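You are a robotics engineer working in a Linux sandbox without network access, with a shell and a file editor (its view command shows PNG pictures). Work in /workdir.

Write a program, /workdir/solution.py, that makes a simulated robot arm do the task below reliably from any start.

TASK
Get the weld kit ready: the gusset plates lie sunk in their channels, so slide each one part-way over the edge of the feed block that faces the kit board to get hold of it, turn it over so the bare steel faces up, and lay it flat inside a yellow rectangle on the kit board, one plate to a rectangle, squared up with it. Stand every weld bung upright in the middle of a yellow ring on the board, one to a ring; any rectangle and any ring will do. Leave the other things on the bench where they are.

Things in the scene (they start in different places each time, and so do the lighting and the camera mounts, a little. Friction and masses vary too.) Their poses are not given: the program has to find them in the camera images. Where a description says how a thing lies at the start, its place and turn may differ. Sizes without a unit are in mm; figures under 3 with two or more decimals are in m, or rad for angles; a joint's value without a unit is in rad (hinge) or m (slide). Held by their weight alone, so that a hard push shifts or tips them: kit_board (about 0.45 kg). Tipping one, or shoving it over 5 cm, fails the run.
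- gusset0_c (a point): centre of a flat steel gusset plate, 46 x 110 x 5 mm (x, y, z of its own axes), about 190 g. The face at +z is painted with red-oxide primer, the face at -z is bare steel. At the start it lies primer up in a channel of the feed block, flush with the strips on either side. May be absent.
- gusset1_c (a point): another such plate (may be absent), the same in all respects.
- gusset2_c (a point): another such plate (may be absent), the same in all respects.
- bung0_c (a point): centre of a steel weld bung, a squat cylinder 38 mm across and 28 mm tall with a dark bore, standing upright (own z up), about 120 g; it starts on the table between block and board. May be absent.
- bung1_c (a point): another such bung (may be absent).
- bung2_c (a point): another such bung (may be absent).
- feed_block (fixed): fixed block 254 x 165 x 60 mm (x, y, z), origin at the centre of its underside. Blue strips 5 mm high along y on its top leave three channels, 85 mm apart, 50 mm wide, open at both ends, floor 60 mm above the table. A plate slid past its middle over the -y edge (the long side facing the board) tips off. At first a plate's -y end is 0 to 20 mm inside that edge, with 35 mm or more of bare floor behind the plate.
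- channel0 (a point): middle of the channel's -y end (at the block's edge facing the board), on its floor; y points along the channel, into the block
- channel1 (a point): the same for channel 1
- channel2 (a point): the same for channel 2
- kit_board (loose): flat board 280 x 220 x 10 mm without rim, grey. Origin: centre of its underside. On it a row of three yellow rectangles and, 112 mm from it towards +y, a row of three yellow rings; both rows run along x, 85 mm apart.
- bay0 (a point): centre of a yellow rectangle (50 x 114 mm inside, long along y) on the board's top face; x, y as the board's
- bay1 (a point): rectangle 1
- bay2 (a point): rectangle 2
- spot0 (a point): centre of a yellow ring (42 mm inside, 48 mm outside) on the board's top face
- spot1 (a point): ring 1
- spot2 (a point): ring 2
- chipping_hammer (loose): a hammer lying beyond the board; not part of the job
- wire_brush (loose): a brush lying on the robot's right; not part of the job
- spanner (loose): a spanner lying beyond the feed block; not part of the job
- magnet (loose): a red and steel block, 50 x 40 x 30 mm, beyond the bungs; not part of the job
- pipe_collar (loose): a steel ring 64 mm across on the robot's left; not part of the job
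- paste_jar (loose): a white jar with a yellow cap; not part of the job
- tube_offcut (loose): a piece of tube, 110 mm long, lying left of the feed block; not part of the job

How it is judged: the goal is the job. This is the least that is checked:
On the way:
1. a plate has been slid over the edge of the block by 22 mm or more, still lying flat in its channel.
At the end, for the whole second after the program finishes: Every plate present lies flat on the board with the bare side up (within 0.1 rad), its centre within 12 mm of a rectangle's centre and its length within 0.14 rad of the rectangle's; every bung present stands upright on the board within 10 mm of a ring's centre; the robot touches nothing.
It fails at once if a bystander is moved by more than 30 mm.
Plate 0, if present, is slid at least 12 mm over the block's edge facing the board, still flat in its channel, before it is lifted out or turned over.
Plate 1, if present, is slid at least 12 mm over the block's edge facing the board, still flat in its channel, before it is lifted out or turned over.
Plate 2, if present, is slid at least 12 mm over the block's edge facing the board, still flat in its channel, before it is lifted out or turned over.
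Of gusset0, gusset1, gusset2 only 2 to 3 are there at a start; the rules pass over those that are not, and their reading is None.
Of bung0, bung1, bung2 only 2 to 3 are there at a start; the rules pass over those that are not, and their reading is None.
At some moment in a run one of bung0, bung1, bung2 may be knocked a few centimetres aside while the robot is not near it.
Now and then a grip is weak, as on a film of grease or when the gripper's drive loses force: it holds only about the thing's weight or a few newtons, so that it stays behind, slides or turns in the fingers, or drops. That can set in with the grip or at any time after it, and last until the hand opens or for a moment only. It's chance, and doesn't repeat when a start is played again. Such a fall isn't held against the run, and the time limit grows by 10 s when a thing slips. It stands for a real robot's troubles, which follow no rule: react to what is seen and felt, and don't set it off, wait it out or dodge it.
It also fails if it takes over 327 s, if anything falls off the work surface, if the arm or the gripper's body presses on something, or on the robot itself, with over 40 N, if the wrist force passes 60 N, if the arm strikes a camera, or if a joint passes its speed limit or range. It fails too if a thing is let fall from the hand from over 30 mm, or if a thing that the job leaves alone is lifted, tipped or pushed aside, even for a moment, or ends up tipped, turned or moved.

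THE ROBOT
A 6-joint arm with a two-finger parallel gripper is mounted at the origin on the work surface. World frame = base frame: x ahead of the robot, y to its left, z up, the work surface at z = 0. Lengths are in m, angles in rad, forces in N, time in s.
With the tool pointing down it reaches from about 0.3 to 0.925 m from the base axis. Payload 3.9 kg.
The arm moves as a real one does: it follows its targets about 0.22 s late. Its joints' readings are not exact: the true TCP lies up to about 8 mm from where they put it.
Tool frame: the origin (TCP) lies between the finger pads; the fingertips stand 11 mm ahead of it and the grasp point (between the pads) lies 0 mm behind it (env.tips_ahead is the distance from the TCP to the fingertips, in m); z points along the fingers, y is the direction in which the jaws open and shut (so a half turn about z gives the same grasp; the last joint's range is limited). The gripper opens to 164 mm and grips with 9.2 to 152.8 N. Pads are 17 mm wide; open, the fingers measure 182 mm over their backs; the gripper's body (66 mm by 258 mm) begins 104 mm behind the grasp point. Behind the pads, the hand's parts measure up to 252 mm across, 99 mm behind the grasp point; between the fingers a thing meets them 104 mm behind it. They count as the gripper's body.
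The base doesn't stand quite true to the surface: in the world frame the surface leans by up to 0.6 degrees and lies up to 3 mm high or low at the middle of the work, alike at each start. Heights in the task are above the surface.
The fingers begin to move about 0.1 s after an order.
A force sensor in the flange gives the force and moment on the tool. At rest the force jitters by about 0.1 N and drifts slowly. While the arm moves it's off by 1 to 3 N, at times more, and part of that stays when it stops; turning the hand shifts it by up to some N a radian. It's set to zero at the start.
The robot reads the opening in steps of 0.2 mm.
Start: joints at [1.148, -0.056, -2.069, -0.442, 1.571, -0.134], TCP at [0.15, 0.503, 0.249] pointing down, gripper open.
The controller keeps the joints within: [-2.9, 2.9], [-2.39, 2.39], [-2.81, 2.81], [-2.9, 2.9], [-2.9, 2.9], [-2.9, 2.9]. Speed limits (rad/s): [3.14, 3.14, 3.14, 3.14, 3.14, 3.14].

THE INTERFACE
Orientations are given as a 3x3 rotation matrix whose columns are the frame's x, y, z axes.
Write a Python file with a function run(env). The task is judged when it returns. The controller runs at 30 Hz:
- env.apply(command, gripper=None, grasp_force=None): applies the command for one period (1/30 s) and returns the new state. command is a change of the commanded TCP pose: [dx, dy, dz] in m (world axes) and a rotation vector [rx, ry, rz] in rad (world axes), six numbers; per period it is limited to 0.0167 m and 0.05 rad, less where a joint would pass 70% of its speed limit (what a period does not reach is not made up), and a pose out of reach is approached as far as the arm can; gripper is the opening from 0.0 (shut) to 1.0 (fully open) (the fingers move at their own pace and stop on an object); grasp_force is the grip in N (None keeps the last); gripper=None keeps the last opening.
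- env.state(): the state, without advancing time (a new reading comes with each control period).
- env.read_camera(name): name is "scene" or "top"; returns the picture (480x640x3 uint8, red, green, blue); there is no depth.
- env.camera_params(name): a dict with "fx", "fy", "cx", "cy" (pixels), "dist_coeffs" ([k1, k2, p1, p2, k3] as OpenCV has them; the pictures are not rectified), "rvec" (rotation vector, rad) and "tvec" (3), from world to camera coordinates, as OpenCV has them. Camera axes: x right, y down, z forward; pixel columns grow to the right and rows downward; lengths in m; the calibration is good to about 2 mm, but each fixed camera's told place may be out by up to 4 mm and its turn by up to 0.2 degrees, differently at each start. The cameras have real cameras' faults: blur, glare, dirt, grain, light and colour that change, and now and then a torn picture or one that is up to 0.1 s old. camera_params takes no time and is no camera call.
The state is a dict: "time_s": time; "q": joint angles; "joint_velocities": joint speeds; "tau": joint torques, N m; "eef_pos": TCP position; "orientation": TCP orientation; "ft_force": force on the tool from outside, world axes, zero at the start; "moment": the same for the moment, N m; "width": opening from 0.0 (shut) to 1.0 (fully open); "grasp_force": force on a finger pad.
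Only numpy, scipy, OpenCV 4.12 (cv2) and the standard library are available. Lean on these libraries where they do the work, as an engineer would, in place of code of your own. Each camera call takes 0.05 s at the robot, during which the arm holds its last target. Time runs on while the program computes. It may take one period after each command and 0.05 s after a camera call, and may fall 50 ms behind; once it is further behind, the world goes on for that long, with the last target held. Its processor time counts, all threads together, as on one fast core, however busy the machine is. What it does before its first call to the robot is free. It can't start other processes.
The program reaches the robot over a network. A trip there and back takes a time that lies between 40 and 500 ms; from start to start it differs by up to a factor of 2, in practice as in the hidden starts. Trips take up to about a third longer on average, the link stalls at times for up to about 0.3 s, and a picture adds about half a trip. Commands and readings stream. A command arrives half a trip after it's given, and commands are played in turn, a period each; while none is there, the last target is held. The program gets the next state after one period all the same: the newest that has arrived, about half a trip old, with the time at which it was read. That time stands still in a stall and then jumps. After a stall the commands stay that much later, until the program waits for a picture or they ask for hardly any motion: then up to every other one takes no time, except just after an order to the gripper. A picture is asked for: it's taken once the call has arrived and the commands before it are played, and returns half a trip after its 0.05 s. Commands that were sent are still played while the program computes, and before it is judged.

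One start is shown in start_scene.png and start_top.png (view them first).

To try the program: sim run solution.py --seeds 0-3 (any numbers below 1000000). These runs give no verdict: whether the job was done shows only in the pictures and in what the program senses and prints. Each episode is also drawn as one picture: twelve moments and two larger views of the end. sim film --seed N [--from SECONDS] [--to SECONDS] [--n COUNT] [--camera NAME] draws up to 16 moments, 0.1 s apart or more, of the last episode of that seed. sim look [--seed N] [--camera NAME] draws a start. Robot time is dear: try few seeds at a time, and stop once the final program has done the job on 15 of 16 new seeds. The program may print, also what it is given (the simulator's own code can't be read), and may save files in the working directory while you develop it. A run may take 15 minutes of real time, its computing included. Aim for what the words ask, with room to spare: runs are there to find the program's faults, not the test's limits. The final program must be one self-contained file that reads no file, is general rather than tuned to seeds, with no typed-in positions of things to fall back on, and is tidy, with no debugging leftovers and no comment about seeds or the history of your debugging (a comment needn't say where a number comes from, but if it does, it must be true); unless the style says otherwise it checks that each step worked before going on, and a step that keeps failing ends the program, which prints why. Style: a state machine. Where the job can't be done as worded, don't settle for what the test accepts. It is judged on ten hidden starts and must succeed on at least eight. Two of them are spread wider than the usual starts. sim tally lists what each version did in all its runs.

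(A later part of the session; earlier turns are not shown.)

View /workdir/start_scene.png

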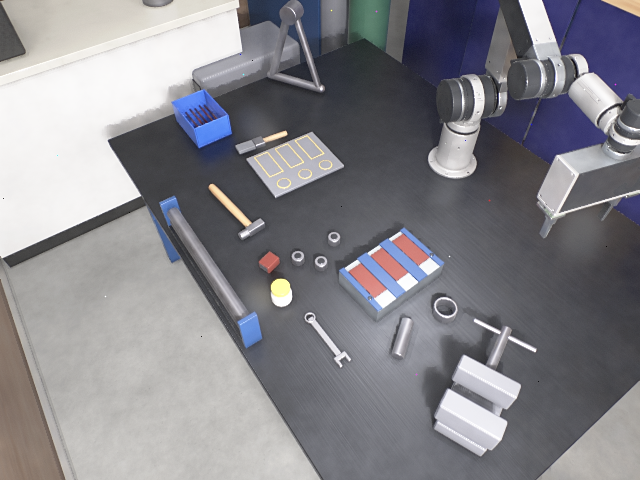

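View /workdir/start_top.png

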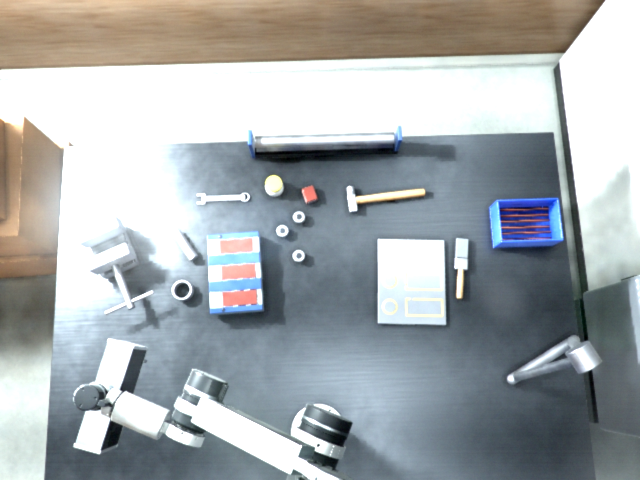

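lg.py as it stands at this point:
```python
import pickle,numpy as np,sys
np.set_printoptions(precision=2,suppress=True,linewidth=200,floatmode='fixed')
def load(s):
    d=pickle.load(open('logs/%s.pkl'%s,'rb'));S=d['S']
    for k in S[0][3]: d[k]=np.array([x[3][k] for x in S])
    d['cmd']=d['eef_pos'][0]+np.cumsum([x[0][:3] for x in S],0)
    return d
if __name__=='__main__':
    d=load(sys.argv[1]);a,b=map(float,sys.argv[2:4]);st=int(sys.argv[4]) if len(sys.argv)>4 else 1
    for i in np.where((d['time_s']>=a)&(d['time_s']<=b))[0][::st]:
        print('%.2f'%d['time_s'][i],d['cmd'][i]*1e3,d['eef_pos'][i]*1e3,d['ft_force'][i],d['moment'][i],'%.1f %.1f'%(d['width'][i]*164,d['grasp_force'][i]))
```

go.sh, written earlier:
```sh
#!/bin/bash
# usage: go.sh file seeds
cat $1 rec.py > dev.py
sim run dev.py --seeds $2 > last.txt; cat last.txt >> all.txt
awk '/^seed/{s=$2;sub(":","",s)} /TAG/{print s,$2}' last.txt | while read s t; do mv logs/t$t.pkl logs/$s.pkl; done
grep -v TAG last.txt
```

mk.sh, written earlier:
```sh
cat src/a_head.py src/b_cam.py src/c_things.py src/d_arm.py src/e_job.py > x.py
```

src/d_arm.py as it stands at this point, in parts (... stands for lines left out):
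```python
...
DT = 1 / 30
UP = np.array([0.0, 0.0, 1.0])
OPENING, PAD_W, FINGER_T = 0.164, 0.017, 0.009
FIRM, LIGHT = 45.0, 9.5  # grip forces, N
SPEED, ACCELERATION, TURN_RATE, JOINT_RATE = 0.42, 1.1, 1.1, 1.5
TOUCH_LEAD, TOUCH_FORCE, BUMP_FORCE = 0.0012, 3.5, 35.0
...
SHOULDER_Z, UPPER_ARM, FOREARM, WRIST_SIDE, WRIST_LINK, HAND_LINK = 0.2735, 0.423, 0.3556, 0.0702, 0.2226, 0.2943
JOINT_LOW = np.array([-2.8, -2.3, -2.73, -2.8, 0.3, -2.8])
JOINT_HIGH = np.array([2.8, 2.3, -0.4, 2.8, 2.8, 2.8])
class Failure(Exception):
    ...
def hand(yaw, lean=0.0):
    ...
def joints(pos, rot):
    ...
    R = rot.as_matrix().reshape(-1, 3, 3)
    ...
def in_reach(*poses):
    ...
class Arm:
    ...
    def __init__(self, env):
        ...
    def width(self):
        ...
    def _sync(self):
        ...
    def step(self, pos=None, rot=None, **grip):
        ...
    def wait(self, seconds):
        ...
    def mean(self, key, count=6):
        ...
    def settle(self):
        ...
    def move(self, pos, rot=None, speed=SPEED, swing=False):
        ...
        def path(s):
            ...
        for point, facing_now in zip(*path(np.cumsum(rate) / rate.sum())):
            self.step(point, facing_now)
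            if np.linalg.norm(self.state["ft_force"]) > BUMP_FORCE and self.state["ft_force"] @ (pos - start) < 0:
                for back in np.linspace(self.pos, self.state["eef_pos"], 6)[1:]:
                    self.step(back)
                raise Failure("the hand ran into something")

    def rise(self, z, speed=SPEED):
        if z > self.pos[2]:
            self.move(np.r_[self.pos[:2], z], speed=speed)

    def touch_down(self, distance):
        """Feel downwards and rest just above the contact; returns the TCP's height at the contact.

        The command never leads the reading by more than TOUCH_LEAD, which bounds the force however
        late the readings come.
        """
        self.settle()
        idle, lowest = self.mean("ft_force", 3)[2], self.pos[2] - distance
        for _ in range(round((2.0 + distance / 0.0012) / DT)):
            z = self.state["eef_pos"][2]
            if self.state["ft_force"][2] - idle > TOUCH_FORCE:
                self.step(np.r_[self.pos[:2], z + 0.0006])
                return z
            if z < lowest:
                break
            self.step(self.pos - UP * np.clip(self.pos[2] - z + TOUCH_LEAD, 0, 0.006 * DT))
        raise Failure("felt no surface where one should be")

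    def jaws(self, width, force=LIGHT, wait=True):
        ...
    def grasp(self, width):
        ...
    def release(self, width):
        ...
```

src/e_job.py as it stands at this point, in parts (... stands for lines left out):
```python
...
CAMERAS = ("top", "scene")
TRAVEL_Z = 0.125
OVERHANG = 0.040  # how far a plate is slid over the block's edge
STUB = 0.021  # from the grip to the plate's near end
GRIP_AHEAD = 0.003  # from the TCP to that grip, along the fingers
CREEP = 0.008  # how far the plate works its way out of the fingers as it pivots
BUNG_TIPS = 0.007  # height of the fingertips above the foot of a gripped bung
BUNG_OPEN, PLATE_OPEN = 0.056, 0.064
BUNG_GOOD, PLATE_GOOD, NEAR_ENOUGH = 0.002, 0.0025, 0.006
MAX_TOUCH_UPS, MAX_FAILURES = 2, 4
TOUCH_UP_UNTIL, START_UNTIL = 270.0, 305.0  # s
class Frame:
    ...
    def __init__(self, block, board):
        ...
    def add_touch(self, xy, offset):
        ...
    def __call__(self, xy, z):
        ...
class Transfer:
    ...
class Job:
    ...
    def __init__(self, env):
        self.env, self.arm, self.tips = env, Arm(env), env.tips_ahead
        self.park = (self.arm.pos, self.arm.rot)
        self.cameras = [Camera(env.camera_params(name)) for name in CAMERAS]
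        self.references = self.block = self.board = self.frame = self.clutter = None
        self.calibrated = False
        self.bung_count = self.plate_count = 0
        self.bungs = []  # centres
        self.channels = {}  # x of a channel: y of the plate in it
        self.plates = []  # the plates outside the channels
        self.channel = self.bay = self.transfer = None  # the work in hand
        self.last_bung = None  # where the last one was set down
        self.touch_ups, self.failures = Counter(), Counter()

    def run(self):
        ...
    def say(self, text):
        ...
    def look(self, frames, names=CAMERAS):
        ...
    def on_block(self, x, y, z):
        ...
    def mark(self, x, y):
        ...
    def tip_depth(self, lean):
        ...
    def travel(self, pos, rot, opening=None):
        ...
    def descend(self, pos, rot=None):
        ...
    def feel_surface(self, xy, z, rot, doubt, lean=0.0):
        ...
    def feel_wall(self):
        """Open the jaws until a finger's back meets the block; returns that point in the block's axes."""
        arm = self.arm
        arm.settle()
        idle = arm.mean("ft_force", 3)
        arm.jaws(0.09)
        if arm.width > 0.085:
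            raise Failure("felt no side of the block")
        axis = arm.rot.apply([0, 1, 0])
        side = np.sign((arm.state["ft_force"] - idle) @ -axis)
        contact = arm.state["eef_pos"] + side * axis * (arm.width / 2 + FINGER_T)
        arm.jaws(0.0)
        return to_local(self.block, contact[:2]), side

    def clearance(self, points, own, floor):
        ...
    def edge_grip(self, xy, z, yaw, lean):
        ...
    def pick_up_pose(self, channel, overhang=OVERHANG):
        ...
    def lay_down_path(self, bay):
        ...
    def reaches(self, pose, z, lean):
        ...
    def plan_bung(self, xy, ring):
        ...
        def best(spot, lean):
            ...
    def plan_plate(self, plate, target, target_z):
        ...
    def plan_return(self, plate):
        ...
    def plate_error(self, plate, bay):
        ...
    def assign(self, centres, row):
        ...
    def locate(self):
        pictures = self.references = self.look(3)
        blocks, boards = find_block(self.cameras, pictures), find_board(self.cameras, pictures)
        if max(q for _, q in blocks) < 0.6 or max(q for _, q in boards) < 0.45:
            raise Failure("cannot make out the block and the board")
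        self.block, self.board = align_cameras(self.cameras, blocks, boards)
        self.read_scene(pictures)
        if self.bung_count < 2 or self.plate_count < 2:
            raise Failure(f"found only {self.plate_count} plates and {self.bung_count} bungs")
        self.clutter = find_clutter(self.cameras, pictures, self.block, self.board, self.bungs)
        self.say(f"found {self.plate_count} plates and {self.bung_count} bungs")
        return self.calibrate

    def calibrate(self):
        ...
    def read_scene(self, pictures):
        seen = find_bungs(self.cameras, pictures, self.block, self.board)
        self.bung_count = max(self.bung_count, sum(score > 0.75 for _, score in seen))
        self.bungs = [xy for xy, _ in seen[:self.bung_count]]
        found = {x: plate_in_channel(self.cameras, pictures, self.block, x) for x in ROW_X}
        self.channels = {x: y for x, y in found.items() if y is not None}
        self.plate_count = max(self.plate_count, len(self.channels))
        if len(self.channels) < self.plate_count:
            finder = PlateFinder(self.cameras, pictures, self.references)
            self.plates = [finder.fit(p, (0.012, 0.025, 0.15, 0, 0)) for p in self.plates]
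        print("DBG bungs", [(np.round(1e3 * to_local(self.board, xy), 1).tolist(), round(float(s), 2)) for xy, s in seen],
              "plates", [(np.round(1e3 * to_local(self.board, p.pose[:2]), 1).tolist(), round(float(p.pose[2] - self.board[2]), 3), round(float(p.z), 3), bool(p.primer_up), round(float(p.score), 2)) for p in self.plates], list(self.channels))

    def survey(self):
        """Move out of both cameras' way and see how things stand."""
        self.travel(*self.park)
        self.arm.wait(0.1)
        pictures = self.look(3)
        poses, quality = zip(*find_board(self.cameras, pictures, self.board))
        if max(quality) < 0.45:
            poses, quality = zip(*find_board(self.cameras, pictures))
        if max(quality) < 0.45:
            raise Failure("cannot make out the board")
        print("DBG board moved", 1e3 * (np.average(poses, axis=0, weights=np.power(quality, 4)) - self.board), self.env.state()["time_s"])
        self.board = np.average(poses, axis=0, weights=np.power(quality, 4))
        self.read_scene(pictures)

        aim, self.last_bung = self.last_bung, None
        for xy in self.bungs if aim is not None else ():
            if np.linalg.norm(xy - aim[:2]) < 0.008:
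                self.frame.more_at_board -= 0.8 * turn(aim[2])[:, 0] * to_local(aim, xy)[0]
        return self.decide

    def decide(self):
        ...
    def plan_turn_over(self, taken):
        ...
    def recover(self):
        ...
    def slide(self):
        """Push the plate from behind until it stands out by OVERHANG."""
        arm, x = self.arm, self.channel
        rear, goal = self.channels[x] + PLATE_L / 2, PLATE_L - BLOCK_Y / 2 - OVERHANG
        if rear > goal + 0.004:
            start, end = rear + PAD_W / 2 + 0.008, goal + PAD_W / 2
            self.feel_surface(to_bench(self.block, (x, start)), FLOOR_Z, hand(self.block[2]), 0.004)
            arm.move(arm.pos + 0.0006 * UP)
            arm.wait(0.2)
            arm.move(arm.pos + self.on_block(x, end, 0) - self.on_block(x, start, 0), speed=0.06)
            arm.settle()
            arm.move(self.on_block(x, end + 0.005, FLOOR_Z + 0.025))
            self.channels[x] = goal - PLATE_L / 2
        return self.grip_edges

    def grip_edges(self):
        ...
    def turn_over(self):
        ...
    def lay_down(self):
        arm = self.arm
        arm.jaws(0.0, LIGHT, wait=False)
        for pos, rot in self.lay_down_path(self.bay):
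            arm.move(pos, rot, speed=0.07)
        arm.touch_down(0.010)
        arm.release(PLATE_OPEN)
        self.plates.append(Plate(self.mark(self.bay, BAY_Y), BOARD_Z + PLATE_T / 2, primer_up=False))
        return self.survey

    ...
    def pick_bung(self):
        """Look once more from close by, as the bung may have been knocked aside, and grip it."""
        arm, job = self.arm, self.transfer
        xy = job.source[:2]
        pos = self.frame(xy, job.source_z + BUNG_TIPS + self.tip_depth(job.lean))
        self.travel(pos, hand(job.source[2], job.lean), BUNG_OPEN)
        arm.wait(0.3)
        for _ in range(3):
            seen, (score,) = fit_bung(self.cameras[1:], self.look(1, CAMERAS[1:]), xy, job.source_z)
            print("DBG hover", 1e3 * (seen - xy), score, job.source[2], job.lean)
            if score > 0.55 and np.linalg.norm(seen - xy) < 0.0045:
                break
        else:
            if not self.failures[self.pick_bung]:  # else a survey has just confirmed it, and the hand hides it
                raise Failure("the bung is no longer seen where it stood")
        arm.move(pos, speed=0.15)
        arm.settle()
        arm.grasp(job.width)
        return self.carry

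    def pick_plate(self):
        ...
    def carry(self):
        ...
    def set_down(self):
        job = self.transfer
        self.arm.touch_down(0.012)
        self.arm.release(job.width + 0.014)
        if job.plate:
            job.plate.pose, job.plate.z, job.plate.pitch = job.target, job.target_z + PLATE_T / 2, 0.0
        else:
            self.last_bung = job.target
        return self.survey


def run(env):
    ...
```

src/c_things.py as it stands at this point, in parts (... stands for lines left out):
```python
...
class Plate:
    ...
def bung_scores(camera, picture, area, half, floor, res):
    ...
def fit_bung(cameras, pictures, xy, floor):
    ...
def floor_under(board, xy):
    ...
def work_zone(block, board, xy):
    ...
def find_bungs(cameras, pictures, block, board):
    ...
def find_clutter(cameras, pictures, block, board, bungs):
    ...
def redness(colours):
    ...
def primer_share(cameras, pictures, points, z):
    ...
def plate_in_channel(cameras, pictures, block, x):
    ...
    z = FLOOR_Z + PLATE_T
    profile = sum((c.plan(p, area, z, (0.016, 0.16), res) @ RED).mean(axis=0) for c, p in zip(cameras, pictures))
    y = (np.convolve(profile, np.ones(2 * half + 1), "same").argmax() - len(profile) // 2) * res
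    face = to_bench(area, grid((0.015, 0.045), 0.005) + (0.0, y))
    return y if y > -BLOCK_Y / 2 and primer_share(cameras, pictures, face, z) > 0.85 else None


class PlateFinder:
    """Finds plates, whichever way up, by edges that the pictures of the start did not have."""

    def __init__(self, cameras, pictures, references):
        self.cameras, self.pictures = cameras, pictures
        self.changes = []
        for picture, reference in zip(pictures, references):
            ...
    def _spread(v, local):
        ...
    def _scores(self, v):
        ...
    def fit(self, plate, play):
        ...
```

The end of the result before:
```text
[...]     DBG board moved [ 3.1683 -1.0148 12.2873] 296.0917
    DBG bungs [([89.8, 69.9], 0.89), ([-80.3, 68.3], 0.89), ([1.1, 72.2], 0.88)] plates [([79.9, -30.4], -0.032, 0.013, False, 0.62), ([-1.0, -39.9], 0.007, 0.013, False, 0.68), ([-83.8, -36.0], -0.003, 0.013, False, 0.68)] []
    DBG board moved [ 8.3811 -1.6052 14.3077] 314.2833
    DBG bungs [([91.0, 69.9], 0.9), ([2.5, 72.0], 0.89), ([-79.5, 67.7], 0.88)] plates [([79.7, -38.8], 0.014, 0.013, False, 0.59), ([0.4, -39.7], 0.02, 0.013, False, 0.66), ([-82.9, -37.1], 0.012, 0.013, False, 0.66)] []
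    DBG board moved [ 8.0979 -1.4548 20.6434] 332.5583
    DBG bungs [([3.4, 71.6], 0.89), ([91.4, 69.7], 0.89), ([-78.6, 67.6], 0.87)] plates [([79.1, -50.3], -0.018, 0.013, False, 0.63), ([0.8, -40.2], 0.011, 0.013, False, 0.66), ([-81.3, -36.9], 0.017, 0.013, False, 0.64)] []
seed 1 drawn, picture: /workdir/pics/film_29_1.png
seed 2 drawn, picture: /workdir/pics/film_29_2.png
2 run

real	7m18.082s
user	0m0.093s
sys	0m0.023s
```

```bash
cd /workdir; ls -la logs; python3 lg.py 1 26 29 2;echo; python3 lg.py 1 10 13 3; echo;python3 lg.py 1 15 18 4
```

```text
total 72332
drwxr-xr-x 2 agent agent     4096 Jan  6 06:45 .
drwxr-xr-x 6 agent agent     4096 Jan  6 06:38 ..
-rw-r--r-- 1 agent agent  6950312 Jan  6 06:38 1.pkl
-rw-r--r-- 1 agent agent 67108864 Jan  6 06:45 2.pkl
26.02 [ 538.77 -209.29  123.98] [ 552.19 -244.74  113.32] [0.80 0.47 1.56] [ 0.00 -0.02 -0.01] 1.5 0.0
26.08 [ 531.42 -191.31  123.98] [ 551.48 -244.16  117.89] [ 1.90 -0.43  0.81] [-0.08 -0.01 -0.00] 8.6 0.0
26.15 [ 522.16 -170.34  123.98] [ 550.89 -241.89  121.15] [ 1.04 -0.89  0.32] [-0.15 -0.06 -0.00] 17.7 0.0
26.23 [ 511.26 -147.67  123.98] [ 548.76 -235.50  123.08] [ 3.13 -1.10  0.60] [-0.17 -0.10 -0.01] 28.7 0.0
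26.29 [ 499.96 -126.08  123.98] [ 544.96 -225.93  123.41] [ 2.09 -1.00 -0.70] [-0.12 -0.05 -0.02] 38.8 0.0
26.34 [ 488.30 -105.55  123.98] [ 541.53 -216.81  123.72] [ 2.13 -0.19 -1.07] [-0.14 -0.08 -0.01] 46.1 0.0
26.43 [476.79 -86.78 123.98] [ 534.11 -197.69  124.21] [ 1.59 -0.97 -0.14] [-0.12 -0.09 -0.02] 54.1 0.0
26.48 [466.94 -71.74 123.98] [ 528.45 -184.10  124.42] [ 1.68  1.34 -1.39] [-0.07 -0.06 -0.02] 55.4 0.0
26.55 [458.84 -60.04 123.98] [ 518.53 -161.95  124.66] [ 0.00 -0.41 -0.68] [ 0.01 -0.05 -0.01] 55.8 0.0
26.61 [452.60 -51.38 123.98] [ 509.88 -144.14  124.82] [ 1.42  1.33 -1.26] [ 0.04 -0.05 -0.00] 56.0 0.0
26.68 [448.24 -45.52 123.98] [ 497.96 -121.58  124.95] [0.56 1.66 0.62] [ 0.14  0.00 -0.01] 56.0 0.0
26.76 [445.81 -42.32 123.98] [ 485.99 -100.90  124.98] [0.51 1.49 1.01] [ 0.18  0.03 -0.02] 56.0 0.0
26.80 [445.33 -41.68 123.98] [479.66 -90.66 124.97] [-0.98  0.49  1.01] [ 0.18  0.07 -0.02] 56.0 0.0
26.80 [445.33 -41.68 123.98] [479.66 -90.66 124.97] [-0.98  0.49  1.01] [ 0.18  0.07 -0.02] 56.0 0.0
26.95 [445.33 -41.68 123.98] [460.82 -62.56 124.77] [-0.79  2.99  0.89] [ 0.18  0.10 -0.00] 56.0 0.0
27.02 [445.33 -41.68 123.98] [454.46 -53.82 124.64] [-0.19  2.79  1.05] [ 0.21  0.11 -0.01] 56.0 0.0
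27.09 [445.33 -41.68 123.98] [450.83 -48.92 124.57] [-0.22  1.32 -0.00] [ 0.12  0.08 -0.01] 56.0 0.0
27.44 [445.33 -41.68 121.54] [445.77 -41.90 124.55] [ 0.02  0.98 -0.16] [ 0.04  0.02 -0.01] 56.0 0.0
27.49 [445.33 -41.68 115.85] [445.67 -41.74 124.55] [-0.02  0.39 -0.47] [ 0.03  0.02 -0.01] 56.0 0.0
27.57 [445.33 -41.68 106.90] [445.58 -41.58 124.56] [-0.17  0.32 -0.41] [ 0.03  0.03 -0.00] 56.0 0.0
27.64 [445.33 -41.68  97.15] [445.64 -41.50 124.55] [ 0.29  0.49 -0.03] [0.02 0.04 0.00] 56.0 0.0
27.71 [445.33 -41.68  87.39] [445.88 -41.50 123.72] [0.64 0.52 1.30] [ 0.03  0.01 -0.01] 56.0 0.0
27.77 [445.33 -41.68  77.63] [446.00 -41.49 121.08] [0.06 0.46 2.10] [ 0.04  0.01 -0.01] 56.0 0.0
27.83 [445.33 -41.68  67.87] [446.08 -41.48 116.88] [0.52 0.48 1.64] [ 0.03  0.02 -0.01] 56.0 0.0
27.90 [445.33 -41.68  58.11] [446.14 -41.49 110.25] [0.52 0.30 0.37] [ 0.02  0.01 -0.01] 56.0 0.0
27.97 [445.33 -41.68  48.36] [446.20 -41.51 102.30] [0.17 0.83 1.07] [ 0.05 -0.01 -0.01] 56.0 0.0
28.03 [445.33 -41.68  38.60] [446.26 -41.52  93.54] [0.97 1.14 0.48] [0.04 0.02 0.00] 56.0 0.0
28.09 [445.33 -41.68  28.84] [446.30 -41.53  85.50] [1.43 0.99 0.93] [ 0.03  0.01 -0.01] 56.0 0.0
28.17 [445.33 -41.68  19.89] [446.35 -41.54  74.88] [0.61 1.09 0.01] [ 0.04  0.02 -0.01] 56.0 0.0
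28.24 [445.33 -41.68  14.20] [446.39 -41.55  64.09] [1.01 0.51 1.16] [ 0.03 -0.01 -0.01] 56.0 0.0
28.31 [445.33 -41.68  11.76] [446.42 -41.56  54.43] [0.40 0.43 0.28] [0.04 0.00 0.01] 56.0 0.0
28.35 [445.33 -41.68  11.76] [446.44 -41.56  48.37] [ 1.57 -0.17  0.37] [ 0.05 -0.00  0.00] 56.0 0.0

10.02 [572.45 143.05  65.45] [572.61 143.44  67.54] [0.48 1.61 0.13] [0.03 0.00 0.00] 0.5 0.0
10.12 [572.45 143.05  65.09] [572.61 143.44  67.14] [0.79 1.38 1.03] [ 0.02  0.01 -0.01] 0.5 0.0
10.21 [572.45 143.05  64.66] [572.62 143.44  66.81] [1.21 1.20 0.76] [ 0.02  0.00 -0.02] 0.5 0.0
10.32 [572.45 143.05  64.30] [572.62 143.44  66.39] [1.31 0.94 0.50] [ 0.04  0.02 -0.01] 0.5 0.0
10.43 [572.45 143.05  63.96] [572.62 143.44  65.98] [1.25 1.30 0.81] [ 0.04  0.03 -0.00] 0.5 0.0
10.52 [572.45 143.05  63.54] [572.61 143.43  65.63] [1.57 1.25 0.93] [ 0.03  0.01 -0.02] 0.5 0.0
10.62 [572.45 143.05  65.08] [572.67 143.44  65.48] [-6.96  0.46 12.45] [-0.37  2.46 -0.01] 0.5 6.0
10.72 [572.45 143.05  65.08] [572.71 143.45  65.44] [-14.22  -1.06  21.40] [-0.67  4.33 -0.01] 0.5 10.4
10.82 [572.45 143.05  65.08] [572.80 143.46  65.42] [-17.47  -1.44  26.75] [-0.83  5.37 -0.02] 0.5 13.1
10.92 [572.45 143.05  65.08] [572.80 143.46  65.42] [-17.32  -1.58  26.06] [-0.85  5.36 -0.00] 0.7 12.9
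11.02 [572.45 143.05  65.08] [572.68 143.45  65.45] [-10.91  -0.34  19.64] [-0.55  3.58 -0.02] 0.5 9.5
11.12 [572.45 143.05  65.08] [572.65 143.44  65.47] [-6.46  0.27 15.55] [-0.34  2.34 -0.03] 0.5 7.5
11.22 [572.45 143.05  65.08] [572.64 143.44  65.48] [-4.36  0.74 14.25] [-0.28  1.80 -0.03] 0.5 6.7
11.32 [572.45 143.05  65.08] [572.63 143.44  65.48] [-3.58  0.69 13.34] [-0.23  1.56 -0.02] 0.5 6.3
11.43 [572.45 143.05  65.08] [572.76 143.44  65.55] [5.63 2.15 3.65] [ 0.17 -1.09 -0.03] 2.2 2.2
11.53 [572.45 143.05  65.08] [572.91 143.41  65.65] [5.73 1.84 4.43] [ 0.14 -1.08 -0.02] 14.3 2.1
11.62 [572.45 143.05  65.08] [572.82 143.40  65.62] [-0.95  1.39 10.38] [-0.07  0.60 -0.04] 15.7 9.5
11.72 [572.45 143.05  65.08] [572.82 143.40  65.63] [-0.54  1.05 10.55] [-0.08  0.56 -0.04] 15.7 9.5
11.81 [572.45 143.05  65.08] [572.83 143.40  65.63] [-0.80  1.26 10.27] [-0.10  0.59 -0.03] 15.7 9.5
11.92 [572.45 143.05  65.08] [572.82 143.41  65.63] [-1.00  1.32 10.48] [-0.10  0.59 -0.04] 15.7 9.5
12.02 [572.45 143.05  65.08] [572.83 143.40  65.63] [-0.65  1.20 10.61] [-0.09  0.60 -0.04] 15.7 9.5
12.12 [572.45 143.05  65.08] [572.82 143.40  65.63] [-0.65  1.15 10.58] [-0.08  0.59 -0.04] 15.7 9.5
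12.22 [572.45 143.05  65.08] [572.82 143.40  65.63] [-0.56  0.96 10.71] [-0.08  0.60 -0.05] 15.7 9.5
12.32 [572.45 143.05  65.08] [572.83 143.40  65.63] [-0.67  1.23 10.60] [-0.09  0.60 -0.04] 15.7 9.5
12.43 [572.45 143.05  65.08] [572.82 143.40  65.63] [-0.64  1.16 10.58] [-0.09  0.58 -0.04] 15.7 9.5
12.52 [572.45 143.05  65.08] [572.82 143.40  65.63] [-0.73  1.31 10.62] [-0.09  0.59 -0.04] 15.7 9.5
12.62 [572.45 143.05  71.46] [572.40 143.36  65.54] [-17.01  -0.52  24.12] [-0.76  5.40 -0.00] 14.5 11.4
12.72 [572.45 143.05  87.41] [572.28 143.34  65.53] [-17.83  -0.58  23.98] [-0.71  5.45 -0.00] 14.3 11.4
12.82 [572.45 143.05 108.68] [571.78 143.29  65.55] [-15.66   0.17  15.16] [-0.49  4.64 -0.01] 13.0 7.9
12.92 [572.45 143.05 121.44] [571.14 143.18  67.92] [ 1.66  1.54 -1.31] [ 0.00  0.04 -0.04] 2.0 0.0

15.03 [637.95  10.50 122.28] [635.67  17.04 125.55] [-2.80 -1.53 -0.08] [-0.04  0.01 -0.00] 0.5 0.0
15.15 [637.95  10.50 108.18] [637.11  13.16 125.53] [-3.72 -0.93 -0.05] [-0.03  0.01 -0.02] 0.5 0.0
15.28 [637.95  10.50  89.38] [637.59  11.70 124.60] [-4.26  0.93 -0.96] [0.02 0.10 0.01] 0.5 0.0
15.42 [637.95  10.50  70.58] [639.18  11.14 119.23] [-2.35 -0.36  2.65] [-0.00 -0.01  0.01] 0.5 0.0
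15.53 [637.95  10.50  56.47] [638.81  11.04 106.82] [-3.77  1.01  0.33] [ 0.01  0.04 -0.01] 0.5 0.0
15.68 [637.95  10.50  54.12] [638.67  10.99  87.40] [-3.73  1.32 -0.96] [0.01 0.03 0.01] 0.5 0.0
15.82 [637.95  10.50  54.12] [638.35  10.99  71.07] [-3.65  0.57 -1.96] [ 0.02  0.03 -0.00] 0.5 0.0
15.94 [637.95  10.50  54.12] [638.13  10.98  61.12] [-2.68 -0.30 -0.40] [ 0.03  0.02 -0.01] 0.5 0.0
16.08 [637.95  10.50  54.12] [638.22  10.96  56.76] [-3.67 -0.79  0.12] [ 0.03  0.02 -0.02] 0.5 0.0
16.22 [637.95  10.50  54.12] [638.30  10.96  55.57] [-3.75 -0.52  0.61] [ 0.01  0.02 -0.01] 0.5 0.0
16.36 [637.95  10.50  54.12] [638.27  10.95  55.11] [-3.66 -0.08  0.36] [ 0.02  0.03 -0.01] 0.5 0.0
16.48 [637.95  10.50  54.12] [638.21  10.92  54.93] [-3.81 -0.51  0.63] [ 0.02  0.03 -0.02] 0.5 0.0
16.62 [637.95  10.50  54.12] [638.17  10.90  54.83] [-3.73  0.05  0.55] [0.03 0.01 0.00] 0.5 0.0
16.76 [637.95  10.50  54.12] [638.15  10.90  54.78] [-3.85 -0.11  0.57] [ 0.02  0.01 -0.03] 2.2 0.0
16.89 [637.95  10.50  54.12] [638.13  10.90  54.75] [-3.64  0.14  0.59] [0.01 0.03 0.00] 19.0 0.0
17.02 [637.95  10.50  54.12] [638.38   6.91  55.12] [  9.10 -19.21  -6.66] [-5.05 -3.30 -0.26] 37.0 9.4
17.16 [637.95  10.50  54.12] [638.54   4.72  55.24] [  9.93 -16.86  -6.26] [-4.81 -3.46 -0.25] 41.3 9.3
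17.29 [637.95  10.50  54.12] [638.55   4.54  55.25] [  9.93 -16.93  -6.69] [-4.80 -3.49 -0.26] 41.7 9.2
17.42 [637.95  10.50  54.12] [638.55   4.51  55.25] [  9.76 -16.49  -6.67] [-4.80 -3.50 -0.27] 41.7 9.2
17.56 [637.95  10.50  54.12] [638.55   4.50  55.25] [  9.73 -16.86  -6.65] [-4.79 -3.50 -0.27] 41.9 9.2
17.68 [637.95  10.50  54.12] [638.55   4.50  55.25] [  9.65 -16.68  -6.82] [-4.80 -3.48 -0.29] 41.9 9.2
17.82 [637.95  10.50  54.12] [638.56   4.50  55.25] [  9.91 -16.65  -6.75] [-4.79 -3.48 -0.26] 41.9 9.2
17.96 [637.95  10.50  54.12] [638.56   4.51  55.25] [  9.92 -16.54  -7.07] [-4.79 -3.50 -0.27] 41.9 9.2
```

```bash
cd /workdir; cat > ed.py <<'E'
def sub(f,*pairs):
    s=open('src/'+f).read()
    for a,b in zip(pairs[::2],pairs[1::2]):
        assert s.count(a)==1,(f,a,s.count(a))
        s=s.replace(a,b)
    open('src/'+f,'w').write(s)
E
python3 - <<'E'
from ed import sub
sub('d_arm.py','def touch_down(self, distance):','def touch_down(self, distance, rest=0.0015):','z + 0.0006]','z + rest]',
'''    def rise(self''','''    def arrive(self):
        """Settle, and make up what the arm is then still off its target."""
        target, rot = self.pos, self.rot
        self.settle()
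        print("DBG arrive", 1e3 * (self.pos - target))
        if np.linalg.norm(self.pos - target) > 0.0007:
            self.move(target, rot)
            self.settle()

    def rise(self''',
'''        self.settle()
        idle, lowest''','''        self.arrive()
        idle, lowest''')
sub('e_job.py','''        side = np.sign((arm.state["ft_force"] - idle) @ -axis)
''','''        push = (idle - arm.state["ft_force"]) @ axis
        if abs(push) < 6.0 and abs(arm.width + 2 * FINGER_T - CHANNEL_W) > 0.002:
            raise Failure("felt no wall of the block")
        side = np.copysign(1, push)
''','''        if arm.width > 0.085:
            raise Failure("felt no side of the block")
''','',
'self.arm.touch_down(0.012)','self.arm.touch_down(0.012, rest=0.001)',
'''        arm.move(pos, speed=0.15)
        arm.settle()''','''        arm.move(pos, speed=0.15)
        arm.arrive()''',
'''            arm.move(arm.pos + 0.0006 * UP)
''','',
'''        arm.touch_down(0.010)
''','''        arm.touch_down(0.010)
        arm.wait(0.2)
''',
'self.references)\n','''[move_board(c, r, self.board_at_start, self.board)
                                                          for c, r in zip(self.cameras, self.references)])
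''','''        self.read_scene(pictures)
        if self.bung_count''','''        self.board_at_start = self.board
        self.read_scene(pictures)
        if self.bung_count''','self.references = self.block = self.board =','self.references = self.block = self.board = self.board_at_start =')
sub('c_things.py','class PlateFinder:','''def move_board(camera, picture, old, new):
    """The picture as it would be with the board at the pose new in place of old."""
    corners = np.array([[-1, -1], [-1, 1], [1, 1], [1, -1]]) * (BOARD_X / 2 + 0.015, BOARD_Y / 2 + 0.015)
    before, after = (np.float32(camera.project(to_bench(pose, corners), BOARD_Z)) for pose in (old, new))
    moved = cv2.warpPerspective(picture, cv2.getPerspectiveTransform(before, after), picture.shape[1::-1],
                                flags=cv2.INTER_CUBIC)
    region = cv2.convexHull(np.int32(np.vstack([before, after])))
    return np.where(cv2.fillConvexPoly(np.zeros(picture.shape[:2], np.uint8), region, 1)[..., None], moved, picture)


class PlateFinder:''')
E
cat > rec.py <<'E'

import pickle as _pk, traceback as _tb, os as _os
class _Rec:
    def __init__(s,env,dr): s.e=env; s.S=[]; s.I=[]; s.tips_ahead=env.tips_ahead; s.dr=dr
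    def apply(s,c,gripper=None,grasp_force=None):
        st=s.e.apply(c,gripper=gripper,grasp_force=grasp_force); s.S.append((np.array(c),gripper,grasp_force,st)); return st
    def state(s): return s.e.state()
    def camera_params(s,n): return s.e.camera_params(n)
    def read_camera(s,n):
        im=s.e.read_camera(n); f='%d.npy'%len(s.I); np.save(s.dr+'/'+f,im); s.I.append((n,len(s.S),s.e.state()['time_s'],f)); return im
_run=run
def run(env):
    np.set_printoptions(precision=4,suppress=True,linewidth=200)
    cam={n:env.camera_params(n) for n in('top','scene')}
    tag='%.5f'%cam['top']['tvec'][0]; print('TAG',tag); _os.makedirs('logs/t'+tag,exist_ok=True)
    r=_Rec(env,'logs/t'+tag)
    try: _run(r)
    except Exception: print(_tb.format_exc())
    finally: _pk.dump({'cam':cam,'S':r.S,'I':r.I},open(r.dr+'/log.pkl','wb'))
E
sed -i 's#mv logs/t$t.pkl logs/$s.pkl#rm -rf logs/$s; mv logs/t$t logs/$s#' go.sh; sed -i "s#logs/%s.pkl#logs/%s/log.pkl#" lg.py; rm logs/*.pkl; df -h . | tail -1
sh mk.sh; time ./go.sh x.py 0,1,11,17
```

```text
/dev/vda        252G  2.2G   79G   3% /
seed 0: ran (220.67 s, 2.45 s of it while the program computed)
  peaks (forces smoothed over 0.04 s; joint_speed as a share of its limit): {'wrist_N': 38.25, 'joint_speed': 0.48}
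  printed:
    DBG bungs [([-31.1, 333.3], 0.92), ([-19.7, 216.2], 0.9), ([167.8, 267.0], 0.9)] plates [] [0.0, 0.085]
       1.8 s  found 2 plates and 3 bungs
    DBG arrive [0.2749 0.4659 0.9474]
    DBG arrive [ 0.0301 -0.0351  0.0267]
    DBG cal [-0.0008 -0.0019] [array([ 0.0064,  0.0536,  1.    , -0.0054]), array([ 0.0571, -0.5387,  1.    , -0.0049])]
    DBG hover [0.5 1. ] 0.9020595 0.06879733712222547 0.0
    DBG arrive [-0.0467 -0.0234 -0.1525]
    DBG arrive [0.0763 0.0432 0.0153]
    DBG board moved [ 0.554  -0.3728  0.0687] 39.8083
    DBG bungs [([-31.3, 334.0], 0.92), ([167.0, 267.2], 0.89), ([1.6, 70.1], 0.88)] plates [] [0.0, 0.085]
    DBG hover [1. 1.] 0.94101447 -1.501930241172956 0.0
    DBG arrive [-0.0136  0.0097  0.1847]
    DBG arrive [ 0.1587 -0.1001  0.1029]
    DBG board moved [ 0.047  -0.0266 -0.3007] 54.6083
    DBG bungs [([-31.5, 334.0], 0.92), ([-62.2, 83.5], 0.92), ([85.1, 68.9], 0.9)] plates [] [0.0, 0.085]
    DBG hover [-0.5 -0.5] 0.91041684 -1.5022309385676968 0.0
    DBG arrive [-0.2471  0.0316 -0.2999]
    DBG arrive [-0.0525  0.0327 -0.1305]
    DBG board moved [-0.0225 -0.0598  0.1631] 68.9667
    DBG bungs [([-31.4, 334.0], 0.92), ([85.2, 68.9], 0.9), ([-85.2, 69.6], 0.9)] plates [] [0.0, 0.085]
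    DBG hover [0.5 1. ] 0.8988602 0.06872847771870691 0.0
    DBG arrive [0.0752 0.0338 0.1388]
    DBG arrive [ 0.021  -0.1143 -0.0104]
    DBG board moved [-0.0023  0.0243 -0.1262] 83.925
    DBG bungs [([0.6, 71.2], 0.91), ([85.2, 68.9], 0.9), ([-85.2, 70.1], 0.9)] plates [] [0.0, 0.085]
    DBG arrive [-0.0001  0.179   0.1633]
    DBG overhang -0.0675 -0.066
    DBG load 0.5776415824509158 44.983057379722595
    DBG arrive [-0.0627  0.508   0.5021]
    DBG board moved [ 0.1413 -0.1254 -0.4316] 111.7917
    DBG bungs [([0.5, 71.3], 0.91), ([-85.3, 70.1], 0.9), ([85.1, 69.0], 0.89)] plates [([84.7, -34.9], 0.007, 0.013, False, 0.67)] [0.0]
    DBG arrive [0.2989 0.0197 0.4977]
    DBG overhang -0.0675 -0.066
    DBG load 0.4622493810614523 45.00160038471222
    DBG arrive [0.2064 0.3265 0.49  ]
    DBG board moved [ 0.1741 -0.0986 -0.0305] 139.4083
    DBG bungs [([0.9, 71.3], 0.91), ([-85.3, 70.2], 0.9), ([84.9, 68.6], 0.89)] plates [([84.5, -34.4], 0.003, 0.013, False, 0.67), ([-0.4, -32.7], -0.002, 0.013, False, 0.68)] []
    DBG arrive [ 0.1563 -0.1096  0.265 ]
    DBG arrive [ 0.3436 -0.2636  0.0394]
    DBG board moved [ 0.4214 -0.3998  2.9038] 156.0833
    DBG bungs [([0.9, 71.0], 0.92), ([-84.9, 69.6], 0.9), ([84.9, 68.5], 0.89)] plates [([83.7, -31.9], -0.046, 0.013, False, 0.66), ([-1.5, -40.0], 0.007, 0.013, False, 0.65)] []
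    DBG arrive [-0.3084  0.2404 -0.025 ]
    DBG arrive [ 0.163  -0.0714 -0.0251]
    DBG board moved [ 0.5396 -0.3063 -0.2782] 173.3583
    DBG bungs [([0.6, 71.2], 0.9), ([-84.7, 69.7], 0.89), ([85.2, 68.7], 0.89)] plates [([80.8, -41.6], 0.043, 0.013, False, 0.64), ([-1.7, -39.6], 0.004, 0.013, False, 0.66)] []
    DBG arrive [-0.1616  0.0764  0.0753]
    DBG arrive [ 0.2634 -0.2113  0.0249]
    DBG board moved [ 0.4962 -0.4117 -0.2725] 190.4333
    DBG bungs [([-85.0, 69.4], 0.9), ([0.3, 70.9], 0.9), ([84.9, 68.5], 0.89)] plates [([83.7, -41.9], 0.009, 0.013, False, 0.65), ([-1.6, -40.2], 0.008, 0.013, False, 0.66)] []
    DBG hover [-0.5  0. ] 0.93340456 -1.500302911548714 0.0
    DBG arrive [-0.3898  0.2079 -0.3203]
    DBG arrive [ 0.0076  0.0334 -0.0575]
    DBG board moved [-0.0112 -0.0412  0.1506] 204.725
    DBG bungs [([-85.3, 71.5], 0.91), ([0.9, 71.4], 0.91), ([84.9, 68.5], 0.89)] plates [([83.7, -42.0], 0.006, 0.013, False, 0.65), ([-1.7, -40.2], 0.01, 0.013, False, 0.66)] []
    DBG hover [0.  0.5] 0.91998076 -1.5001522762165214 0.0
    DBG arrive [0.1136 0.0075 0.2687]
    DBG arrive [-0.1269 -0.0187 -0.0967]
    DBG board moved [ 0.013   0.0095 -0.2023] 218.9833
    DBG bungs [([-85.3, 71.5], 0.9), ([0.8, 70.9], 0.9), ([84.7, 73.0], 0.88)] plates [([84.0, -41.7], 0.018, 0.013, False, 0.65), ([-1.8, -40.5], 0.01, 0.013, False, 0.65)] []
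     219.2 s  kit ready: 2 plates within 2.3 mm and 3 bungs within 1.4 mm of their places
seed 1: ran (259.87 s, 3.04 s of it while the program computed)
  peaks (forces smoothed over 0.04 s; joint_speed as a share of its limit): {'wrist_N': 38.69, 'joint_speed': 0.45}
  printed:
    DBG bungs [([-69.5, 160.3], 0.92), ([7.9, 164.8], 0.9), ([207.9, 128.7], 0.9)] plates [] [-0.085, 0.085]
       1.9 s  found 2 plates and 3 bungs
    DBG arrive [0.3002 0.4269 0.9462]
    DBG arrive [-0.0156 -0.0698  0.0802]
    DBG cal [-0.0069 -0.0072] [array([-0.0028,  0.0258,  1.    , -0.0055]), array([-0.0322, -0.3563,  1.    , -0.0048])]
    DBG hover [1.  0.5] 0.8988998 -0.2887768628275402 0.0
    DBG arrive [-0.0104  0.0153 -0.1938]
    DBG arrive [ 1.3926 -0.6503  1.1166]
    DBG board moved [ -3.1053   5.6417 -16.6136] 45.6
    DBG bungs [([209.5, 127.0], 0.9), ([-81.7, 68.8], 0.84)] plates [] [-0.085, 0.085]
    DBG hover [0.5 1. ] 0.9021742 -1.6143874288049336 0.0
    DBG arrive [-2.947   1.3771 -2.3901]
    DBG arrive [ 0.7286 -0.5795  0.8466]
    DBG board moved [ 0.0316  0.0034 -0.3529] 63.9917
    DBG bungs [([84.9, 69.0], 0.85), ([-81.7, 68.7], 0.84)] plates [] [-0.085, 0.085]
    DBG arrive [0.0349 0.1732 0.2278]
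    DBG overhang -0.0675 -0.065
    DBG load 0.45773571853147343 44.9501507009185
    DBG arrive [0.2603 0.4098 0.6797]
    DBG board moved [ 0.1311 -0.1078  0.2532] 92.2083
    DBG bungs [([-81.8, 68.8], 0.84), ([84.9, 69.1], 0.84)] plates [([88.9, -38.0], 0.017, 0.013, False, 0.64)] [-0.085]
    DBG arrive [-0.1147  0.0089  0.065 ]
    DBG overhang -0.0675 -0.066
    DBG load 0.5890081939984468 44.99978542327881
    DBG arrive [0.1884 0.225  0.4179]
    DBG board moved [ 0.1206 -0.0484 -0.1599] 118.9333
    DBG bungs [([84.8, 69.1], 0.84), ([-81.9, 68.8], 0.84)] plates [([89.0, -38.5], 0.018, 0.013, False, 0.64), ([4.3, -33.5], -0.003, 0.013, False, 0.63)] []
    DBG arrive [ 0.1806 -0.1181  0.2118]
    DBG arrive [-0.0356  0.0482  0.0169]
    DBG board moved [ 0.4622 -0.4505  1.6798] 136.1583
    DBG bungs [([84.7, 69.2], 0.85), ([-82.0, 68.7], 0.83)] plates [([89.0, -38.2], 0.015, 0.013, False, 0.64), ([3.7, -45.0], 0.01, 0.013, False, 0.66)] []
    DBG arrive [ 0.1382 -0.0193  0.1616]
    DBG arrive [-0.149  -0.0245 -0.1153]
    DBG board moved [ 0.5459 -0.4007 -0.6838] 153.3417
    DBG bungs [([84.4, 68.9], 0.85), ([-81.8, 68.8], 0.81)] plates [([88.3, -39.4], 0.004, 0.013, False, 0.63), ([3.5, -43.2], 0.008, 0.013, False, 0.65)] []
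    DBG arrive [ 0.0928 -0.0235  0.0421]
    DBG arrive [-0.0595  0.0867 -0.0411]
    DBG board moved [ 0.4568 -0.2642  1.5142] 170.85
    DBG bungs [([84.7, 68.9], 0.85), ([-81.9, 68.6], 0.82)] plates [([88.4, -40.5], 0.012, 0.013, False, 0.62), ([3.7, -45.1], 0.013, 0.013, False, 0.66)] []
    DBG arrive [ 0.0156 -0.045  -0.058 ]
    DBG arrive [-0.0503 -0.0233  0.0239]
    DBG board moved [ 0.4861 -0.3278  3.3324] 187.9833
    DBG bungs [([84.7, 68.8], 0.86), ([-81.9, 69.0], 0.84)] plates [([88.6, -40.5], 0.012, 0.013, False, 0.62), ([3.5, -38.5], 0.014, 0.013, False, 0.62)] []
    DBG arrive [ 0.0335  0.0002 -0.0408]
    DBG arrive [-0.0286  0.0663 -0.0779]
    DBG board moved [ 0.4266 -0.3891  2.9737] 205.25
    DBG bungs [([84.7, 69.2], 0.86), ([-81.9, 68.9], 0.86)] plates [([88.4, -40.5], 0.007, 0.013, False, 0.63), ([3.4, -40.3], 0.005, 0.013, False, 0.64)] []
    DBG hover [0. 0.] 0.9059736 -1.6058308533643249 0.0
    DBG arrive [ 0.0888 -0.0667  0.1661]
    DBG arrive [ 0.2631 -0.1038  0.1739]
    DBG board moved [-0.5037  0.6541  9.2943] 221.3417
    DBG bungs [([85.5, 70.1], 0.85), ([-81.5, 68.8], 0.82)] plates [([88.3, -40.3], 0.005, 0.013, False, 0.64), ([3.4, -39.4], -0.002, 0.013, False, 0.63)] []
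    DBG hover [-0.5 -0.5] 0.8824864 -1.5965365785997905 0.0
    DBG arrive [-0.3421  0.1427 -0.3616]
    DBG arrive [-0.0445  0.0111 -0.0662]
    DBG board moved [-0.0001  0.0041  0.018 ] 236.05
    DBG bungs [([85.5, 70.1], 0.85), ([-85.5, 69.2], 0.84)] plates [([88.3, -40.3], 0.005, 0.013, False, 0.64), ([3.4, -39.4], -0.002, 0.013, False, 0.63)] []
    DBG hover [0. 0.] 0.8866105 -1.5965185637551202 0.0
    DBG arrive [ 0.0412 -0.0559  0.0899]
    DBG arrive [-0.0062 -0.0407 -0.0885]
    DBG board moved [ 0.0116 -0.0064 -0.1701] 250.5583
    DBG bungs [([-85.1, 70.7], 0.86), ([85.5, 70.2], 0.84)] plates [([88.3, -40.3], 0.006, 0.013, False, 0.64), ([3.2, -39.4], -0.001, 0.013, False, 0.63)] []
     250.7 s  decide failed: only 2 of 2 plates and 2 of 3 upright bungs are to be seen
    DBG board moved [-0.008   0.005   0.0598] 253.1917
    DBG bungs [([-85.1, 70.7], 0.86), ([85.5, 70.1], 0.85)] plates [([88.3, -40.3], 0.006, 0.013, False, 0.64), ([3.4, -39.4], -0.001, 0.013, False, 0.63)] []
     253.3 s  decide failed: only 2 of 2 plates and 2 of 3 upright bungs are to be seen
    DBG board moved [-0.0082 -0.0155 -0.1707] 255.7083
    DBG bungs [([-85.1, 70.7], 0.86), ([85.5, 70.2], 0.85)] plates [([88.4, -40.2], 0.006, 0.013, False, 0.64), ([3.6, -39.5], -0.001, 0.013, False, 0.63)] []
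     255.8 s  decide failed: only 2 of 2 plates and 2 of 3 upright bungs are to be seen
    DBG board moved [0.0194 0.016  0.2083] 258.1833
    DBG bungs [([-85.1, 70.7], 0.86), ([85.5, 70.1], 0.85)] plates [([88.3, -40.3], 0.006, 0.013, False, 0.64), ([3.3, -39.3], -0.001, 0.013, False, 0.63)] []
     258.3 s  decide failed: only 2 of 2 plates and 2 of 3 upright bungs are to be seen
     258.3 s  giving up: decide keeps failing
seed 11: ran (190.14 s, 2.02 s of it while the program computed)
  peaks (forces smoothed over 0.04 s; joint_speed as a share of its limit): {'wrist_N': 32.15, 'joint_speed': 0.48}
  printed:
    DBG bungs [([-65.6, 359.8], 0.86), ([-95.2, 257.1], 0.83)] plates [] [0.0, 0.085]
       1.8 s  found 2 plates and 2 bungs
    DBG arrive [0.2451 0.4265 0.8952]
    DBG arrive [ 0.0097 -0.12    0.0296]
    DBG cal [-0.0003 -0.0039] [array([ 0.0067,  0.0596,  1.    , -0.0053]), array([ 0.0396, -0.589 ,  1.    , -0.0048])]
    DBG hover [-3.5  5. ] 0.012760259 -0.10816334275634569 0.0
    DBG hover [-2.5 -5. ] 0.011410731 -0.10816334275634569 0.0
    DBG hover [-3. -5.] 0.0135018965 -0.10816334275634569 0.0
      29.3 s  pick_bung failed: the bung is no longer seen where it stood
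    DBG board moved [ 0.3431 -0.5551  0.8663] 33.6333
    DBG bungs [([-66.0, 360.6], 0.93), ([-47.3, 275.6], 0.91)] plates [] [0.0, 0.085]
    DBG hover [0.5 0. ] 0.92590785 -0.10729706429817928 0.0
    DBG arrive [ 0.0877 -0.1013  0.2391]
    DBG arrive [ 0.0495 -0.0591  0.0273]
    DBG board moved [0.2002 0.0735 0.5248] 49.0333
    DBG bungs [([3.5, 69.8], 0.93), ([-65.4, 360.6], 0.87)] plates [] [0.0, 0.085]
    DBG hover [0. 0.] 0.9211887 -1.6775686407391472 0.0
    DBG arrive [-0.0365  0.09    0.0158]
    DBG arrive [ 0.2334 -0.0965  0.1601]
    DBG board moved [-0.1829  0.0002 -1.747 ] 65.125
    DBG bungs [([3.4, 69.8], 0.91), ([84.3, 70.6], 0.91)] plates [] [0.0, 0.085]
    DBG arrive [-0.2134  0.198   0.0186]
    DBG overhang -0.0675 -0.066
    DBG load 0.41708561869020316 44.971792903106504
    DBG arrive [0.3106 0.3963 0.6745]
    DBG board moved [ 0.1633 -0.0117  1.8861] 93.1833
    DBG bungs [([3.5, 69.8], 0.93), ([84.4, 70.5], 0.93)] plates [([89.2, -35.1], -0.002, 0.013, False, 0.39)] [0.0]
    DBG arrive [0.0164 0.119  0.3535]
    DBG overhang -0.0675 -0.067
    DBG load 0.4489224139499815 44.997026324272156
    DBG arrive [0.1111 0.3906 0.4893]
    DBG board moved [ 0.0194 -0.157  -0.4202] 120.5667
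    DBG bungs [([3.4, 69.9], 0.93), ([84.3, 70.6], 0.9)] plates [([88.7, -34.1], 0.004, 0.013, False, 0.67), ([2.7, -35.5], 0.052, 0.013, False, 0.58)] []
    DBG arrive [ 0.1745 -0.1681  0.2673]
    DBG arrive [-0.0738  0.0854 -0.1255]
    DBG board moved [ 0.3742 -0.4478  0.0232] 138.2833
    DBG bungs [([84.7, 70.3], 0.92), ([3.7, 70.2], 0.91)] plates [([83.5, -41.8], -0.006, 0.013, False, 0.51), ([4.6, -34.8], 0.026, 0.013, False, 0.68)] []
    DBG arrive [ 0.086  -0.0836  0.1089]
    DBG arrive [-0.1085  0.0909 -0.1909]
    DBG board moved [ 0.4389 -0.2794  1.0293] 155.9583
    DBG bungs [([84.5, 70.3], 0.92), ([3.1, 69.7], 0.91)] plates [([88.2, -41.9], -0.002, 0.013, False, 0.63), ([3.4, -40.2], -0.001, 0.013, False, 0.67)] []
    DBG arrive [ 0.0962 -0.1076  0.2529]
    DBG arrive [-0.1191  0.0198 -0.1578]
    DBG board moved [ 0.4742 -0.6174  2.3871] 173.9417
    DBG bungs [([84.4, 70.4], 0.91), ([3.5, 70.1], 0.91)] plates [([83.4, -39.3], -0.003, 0.013, False, 0.38), ([-0.1, -40.0], -0.008, 0.013, False, 0.53)] []
    DBG hover [0.5 0. ] 0.92518187 -0.10361385976292647 0.0
    DBG arrive [ 0.0596  0.0317 -0.0315]
    DBG arrive [-0.0734 -0.0767 -0.0118]
    DBG board moved [0.0368 0.0845 0.7891] 188.4833
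    DBG bungs [([0.9, 71.7], 0.93), ([84.4, 70.3], 0.91)] plates [([87.5, -39.4], 0.005, 0.013, False, 0.58), ([-0.6, -40.1], 0.014, 0.013, False, 0.37)] []
     188.7 s  kit ready: 2 plates within 2.8 mm and 2 bungs within 1.8 mm of their places
seed 17: ran (227.43 s, 2.11 s of it while the program computed)
  peaks (forces smoothed over 0.04 s; joint_speed as a share of its limit): {'wrist_N': 39.1, 'joint_speed': 0.48}
  printed:
    DBG bungs [([28.6, 335.7], 0.91), ([185.1, 302.6], 0.88)] plates [] [-0.085, 0.085]
       2.2 s  found 2 plates and 2 bungs
    DBG arrive [0.2522 0.4313 0.8859]
    DBG arrive [ 0.009  -0.0456  0.0532]
    DBG cal [-0.0017 -0.002 ] [array([ 0.0009,  0.026 ,  1.    , -0.0051]), array([-0.0195, -0.5235,  1.    , -0.0045])]
    DBG hover [0.5 2. ] 0.88101137 -1.5381232535134943 0.0
    DBG arrive [0.0193 0.0071 0.075 ]
    DBG arrive [-0.0505  0.1203 -0.1202]
    DBG board moved [ 0.4637 -0.3992  1.2982] 44.425
    DBG bungs [([29.6, 78.7], 0.95), ([28.4, 335.9], 0.91)] plates [] [-0.085, 0.085]
    DBG hover [0.  0.5] 0.9759647 0.03397129964448535 0.0
    DBG arrive [-0.0401 -0.1606  0.019 ]
    DBG arrive [-0.0293  0.0751 -0.1268]
    DBG board moved [-0.4483  0.6183  1.8748] 62.025
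    DBG bungs [([1.7, 72.3], 0.95), ([29.7, 335.5], 0.91)] plates [] [-0.085, 0.085]
    DBG hover [0.5 1.5] 0.8920904 -1.5349501833579573 0.0
    DBG arrive [ 0.0542 -0.0021  0.0383]
    DBG arrive [ 0.1712 -0.0508  0.1568]
    DBG board moved [ 0.1018 -0.1411 -1.2849] 78.525
    DBG bungs [([84.0, 69.1], 0.96), ([1.6, 72.4], 0.95)] plates [] [-0.085, 0.085]
    DBG arrive [-0.1303  0.1528  0.0463]
    DBG overhang -0.0675 None
    DBG load 0.5124975474393555 44.96971942796492
    DBG arrive [0.2563 0.3494 0.615 ]
    DBG board moved [ 0.1329 -0.0567 -0.9887] 108.0667
    DBG bungs [([2.0, 72.4], 0.96), ([84.4, 69.2], 0.95)] plates [([82.9, -40.1], 0.016, 0.013, False, 0.55)] [-0.085]
    DBG arrive [-0.092   0.0929 -0.2318]
    DBG overhang -0.0675 -0.067
    DBG load 0.5612247212329419 44.99512553215027
    DBG arrive [0.1317 0.2717 0.3662]
    DBG board moved [ 0.0047  0.0965 -0.604 ] 136.7417
    DBG bungs [([84.4, 69.2], 0.95), ([1.9, 71.9], 0.95)] plates [([83.4, -40.0], -0.001, 0.013, False, 0.56), ([-1.6, -39.4], 0.003, 0.013, False, 0.56)] []
    DBG hover [0.  0.5] 0.96702915 -1.5378277521848176 0.0
    DBG arrive [ 0.168  -0.1076  0.2937]
    DBG arrive [-0.0398 -0.014  -0.0538]
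    DBG board moved [ 0.0266 -0.2346 -0.2086] 152.275
    DBG bungs [([1.9, 72.0], 0.95), ([84.9, 71.3], 0.95)] plates [([83.4, -39.9], -0.005, 0.013, False, 0.56), ([-1.8, -37.5], 0.011, 0.013, False, 0.56)] []
    DBG arrive [ 0.0403 -0.0075  0.0628]
    DBG arrive [ 0.2544 -0.3477  0.0941]
    DBG board moved [ 0.244  -0.4976  3.4669] 170.5667
    DBG bungs [([84.5, 71.3], 0.95), ([2.0, 72.2], 0.95)] plates [([83.4, -39.9], -0.017, 0.013, False, 0.56), ([1.3, -41.2], -0.033, 0.013, False, 0.56)] []
    DBG arrive [-0.2076  0.3227  0.0035]
    DBG arrive [ 0.1794 -0.1419 -0.0791]
    DBG board moved [ 0.4536 -0.557  -0.4584] 189.0333
    DBG bungs [([1.7, 72.0], 0.96), ([84.8, 71.6], 0.95)] plates [([82.5, -43.7], 0.027, 0.013, False, 0.56), ([0.6, -40.4], -0.02, 0.013, False, 0.55)] []
    DBG arrive [-0.2012  0.1278  0.0591]
    DBG arrive [ 0.1363 -0.243   0.1322]
    DBG board moved [ 0.6375 -0.4571 -0.3588] 207.4833
    DBG bungs [([1.9, 72.3], 0.94), ([84.4, 71.3], 0.94)] plates [([82.9, -40.6], 0.0, 0.013, False, 0.54), ([-2.8, -40.5], -0.009, 0.013, False, 0.55)] []
    DBG arrive [-0.2082  0.2771 -0.3146]
    DBG arrive [ 0.2448 -0.2961  0.2001]
    DBG board moved [ 0.3816 -0.3852  2.471 ] 225.7333
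    DBG bungs [([1.9, 71.9], 0.95), ([84.4, 71.8], 0.94)] plates [([82.7, -40.5], 0.004, 0.013, False, 0.58), ([-3.0, -40.4], 0.014, 0.013, False, 0.57)] []
     225.9 s  kit ready: 2 plates within 3.8 mm and 2 bungs within 1.9 mm of their places
seed 0 drawn, picture: /workdir/pics/film_33_0.png
seed 1 drawn, picture: /workdir/pics/film_33_1.png
seed 11 drawn, picture: /workdir/pics/film_33_11.png
seed 17 drawn, picture: /workdir/pics/film_33_17.png
4 run

real	7m14.279s
user	0m0.082s
sys	0m0.056s
```

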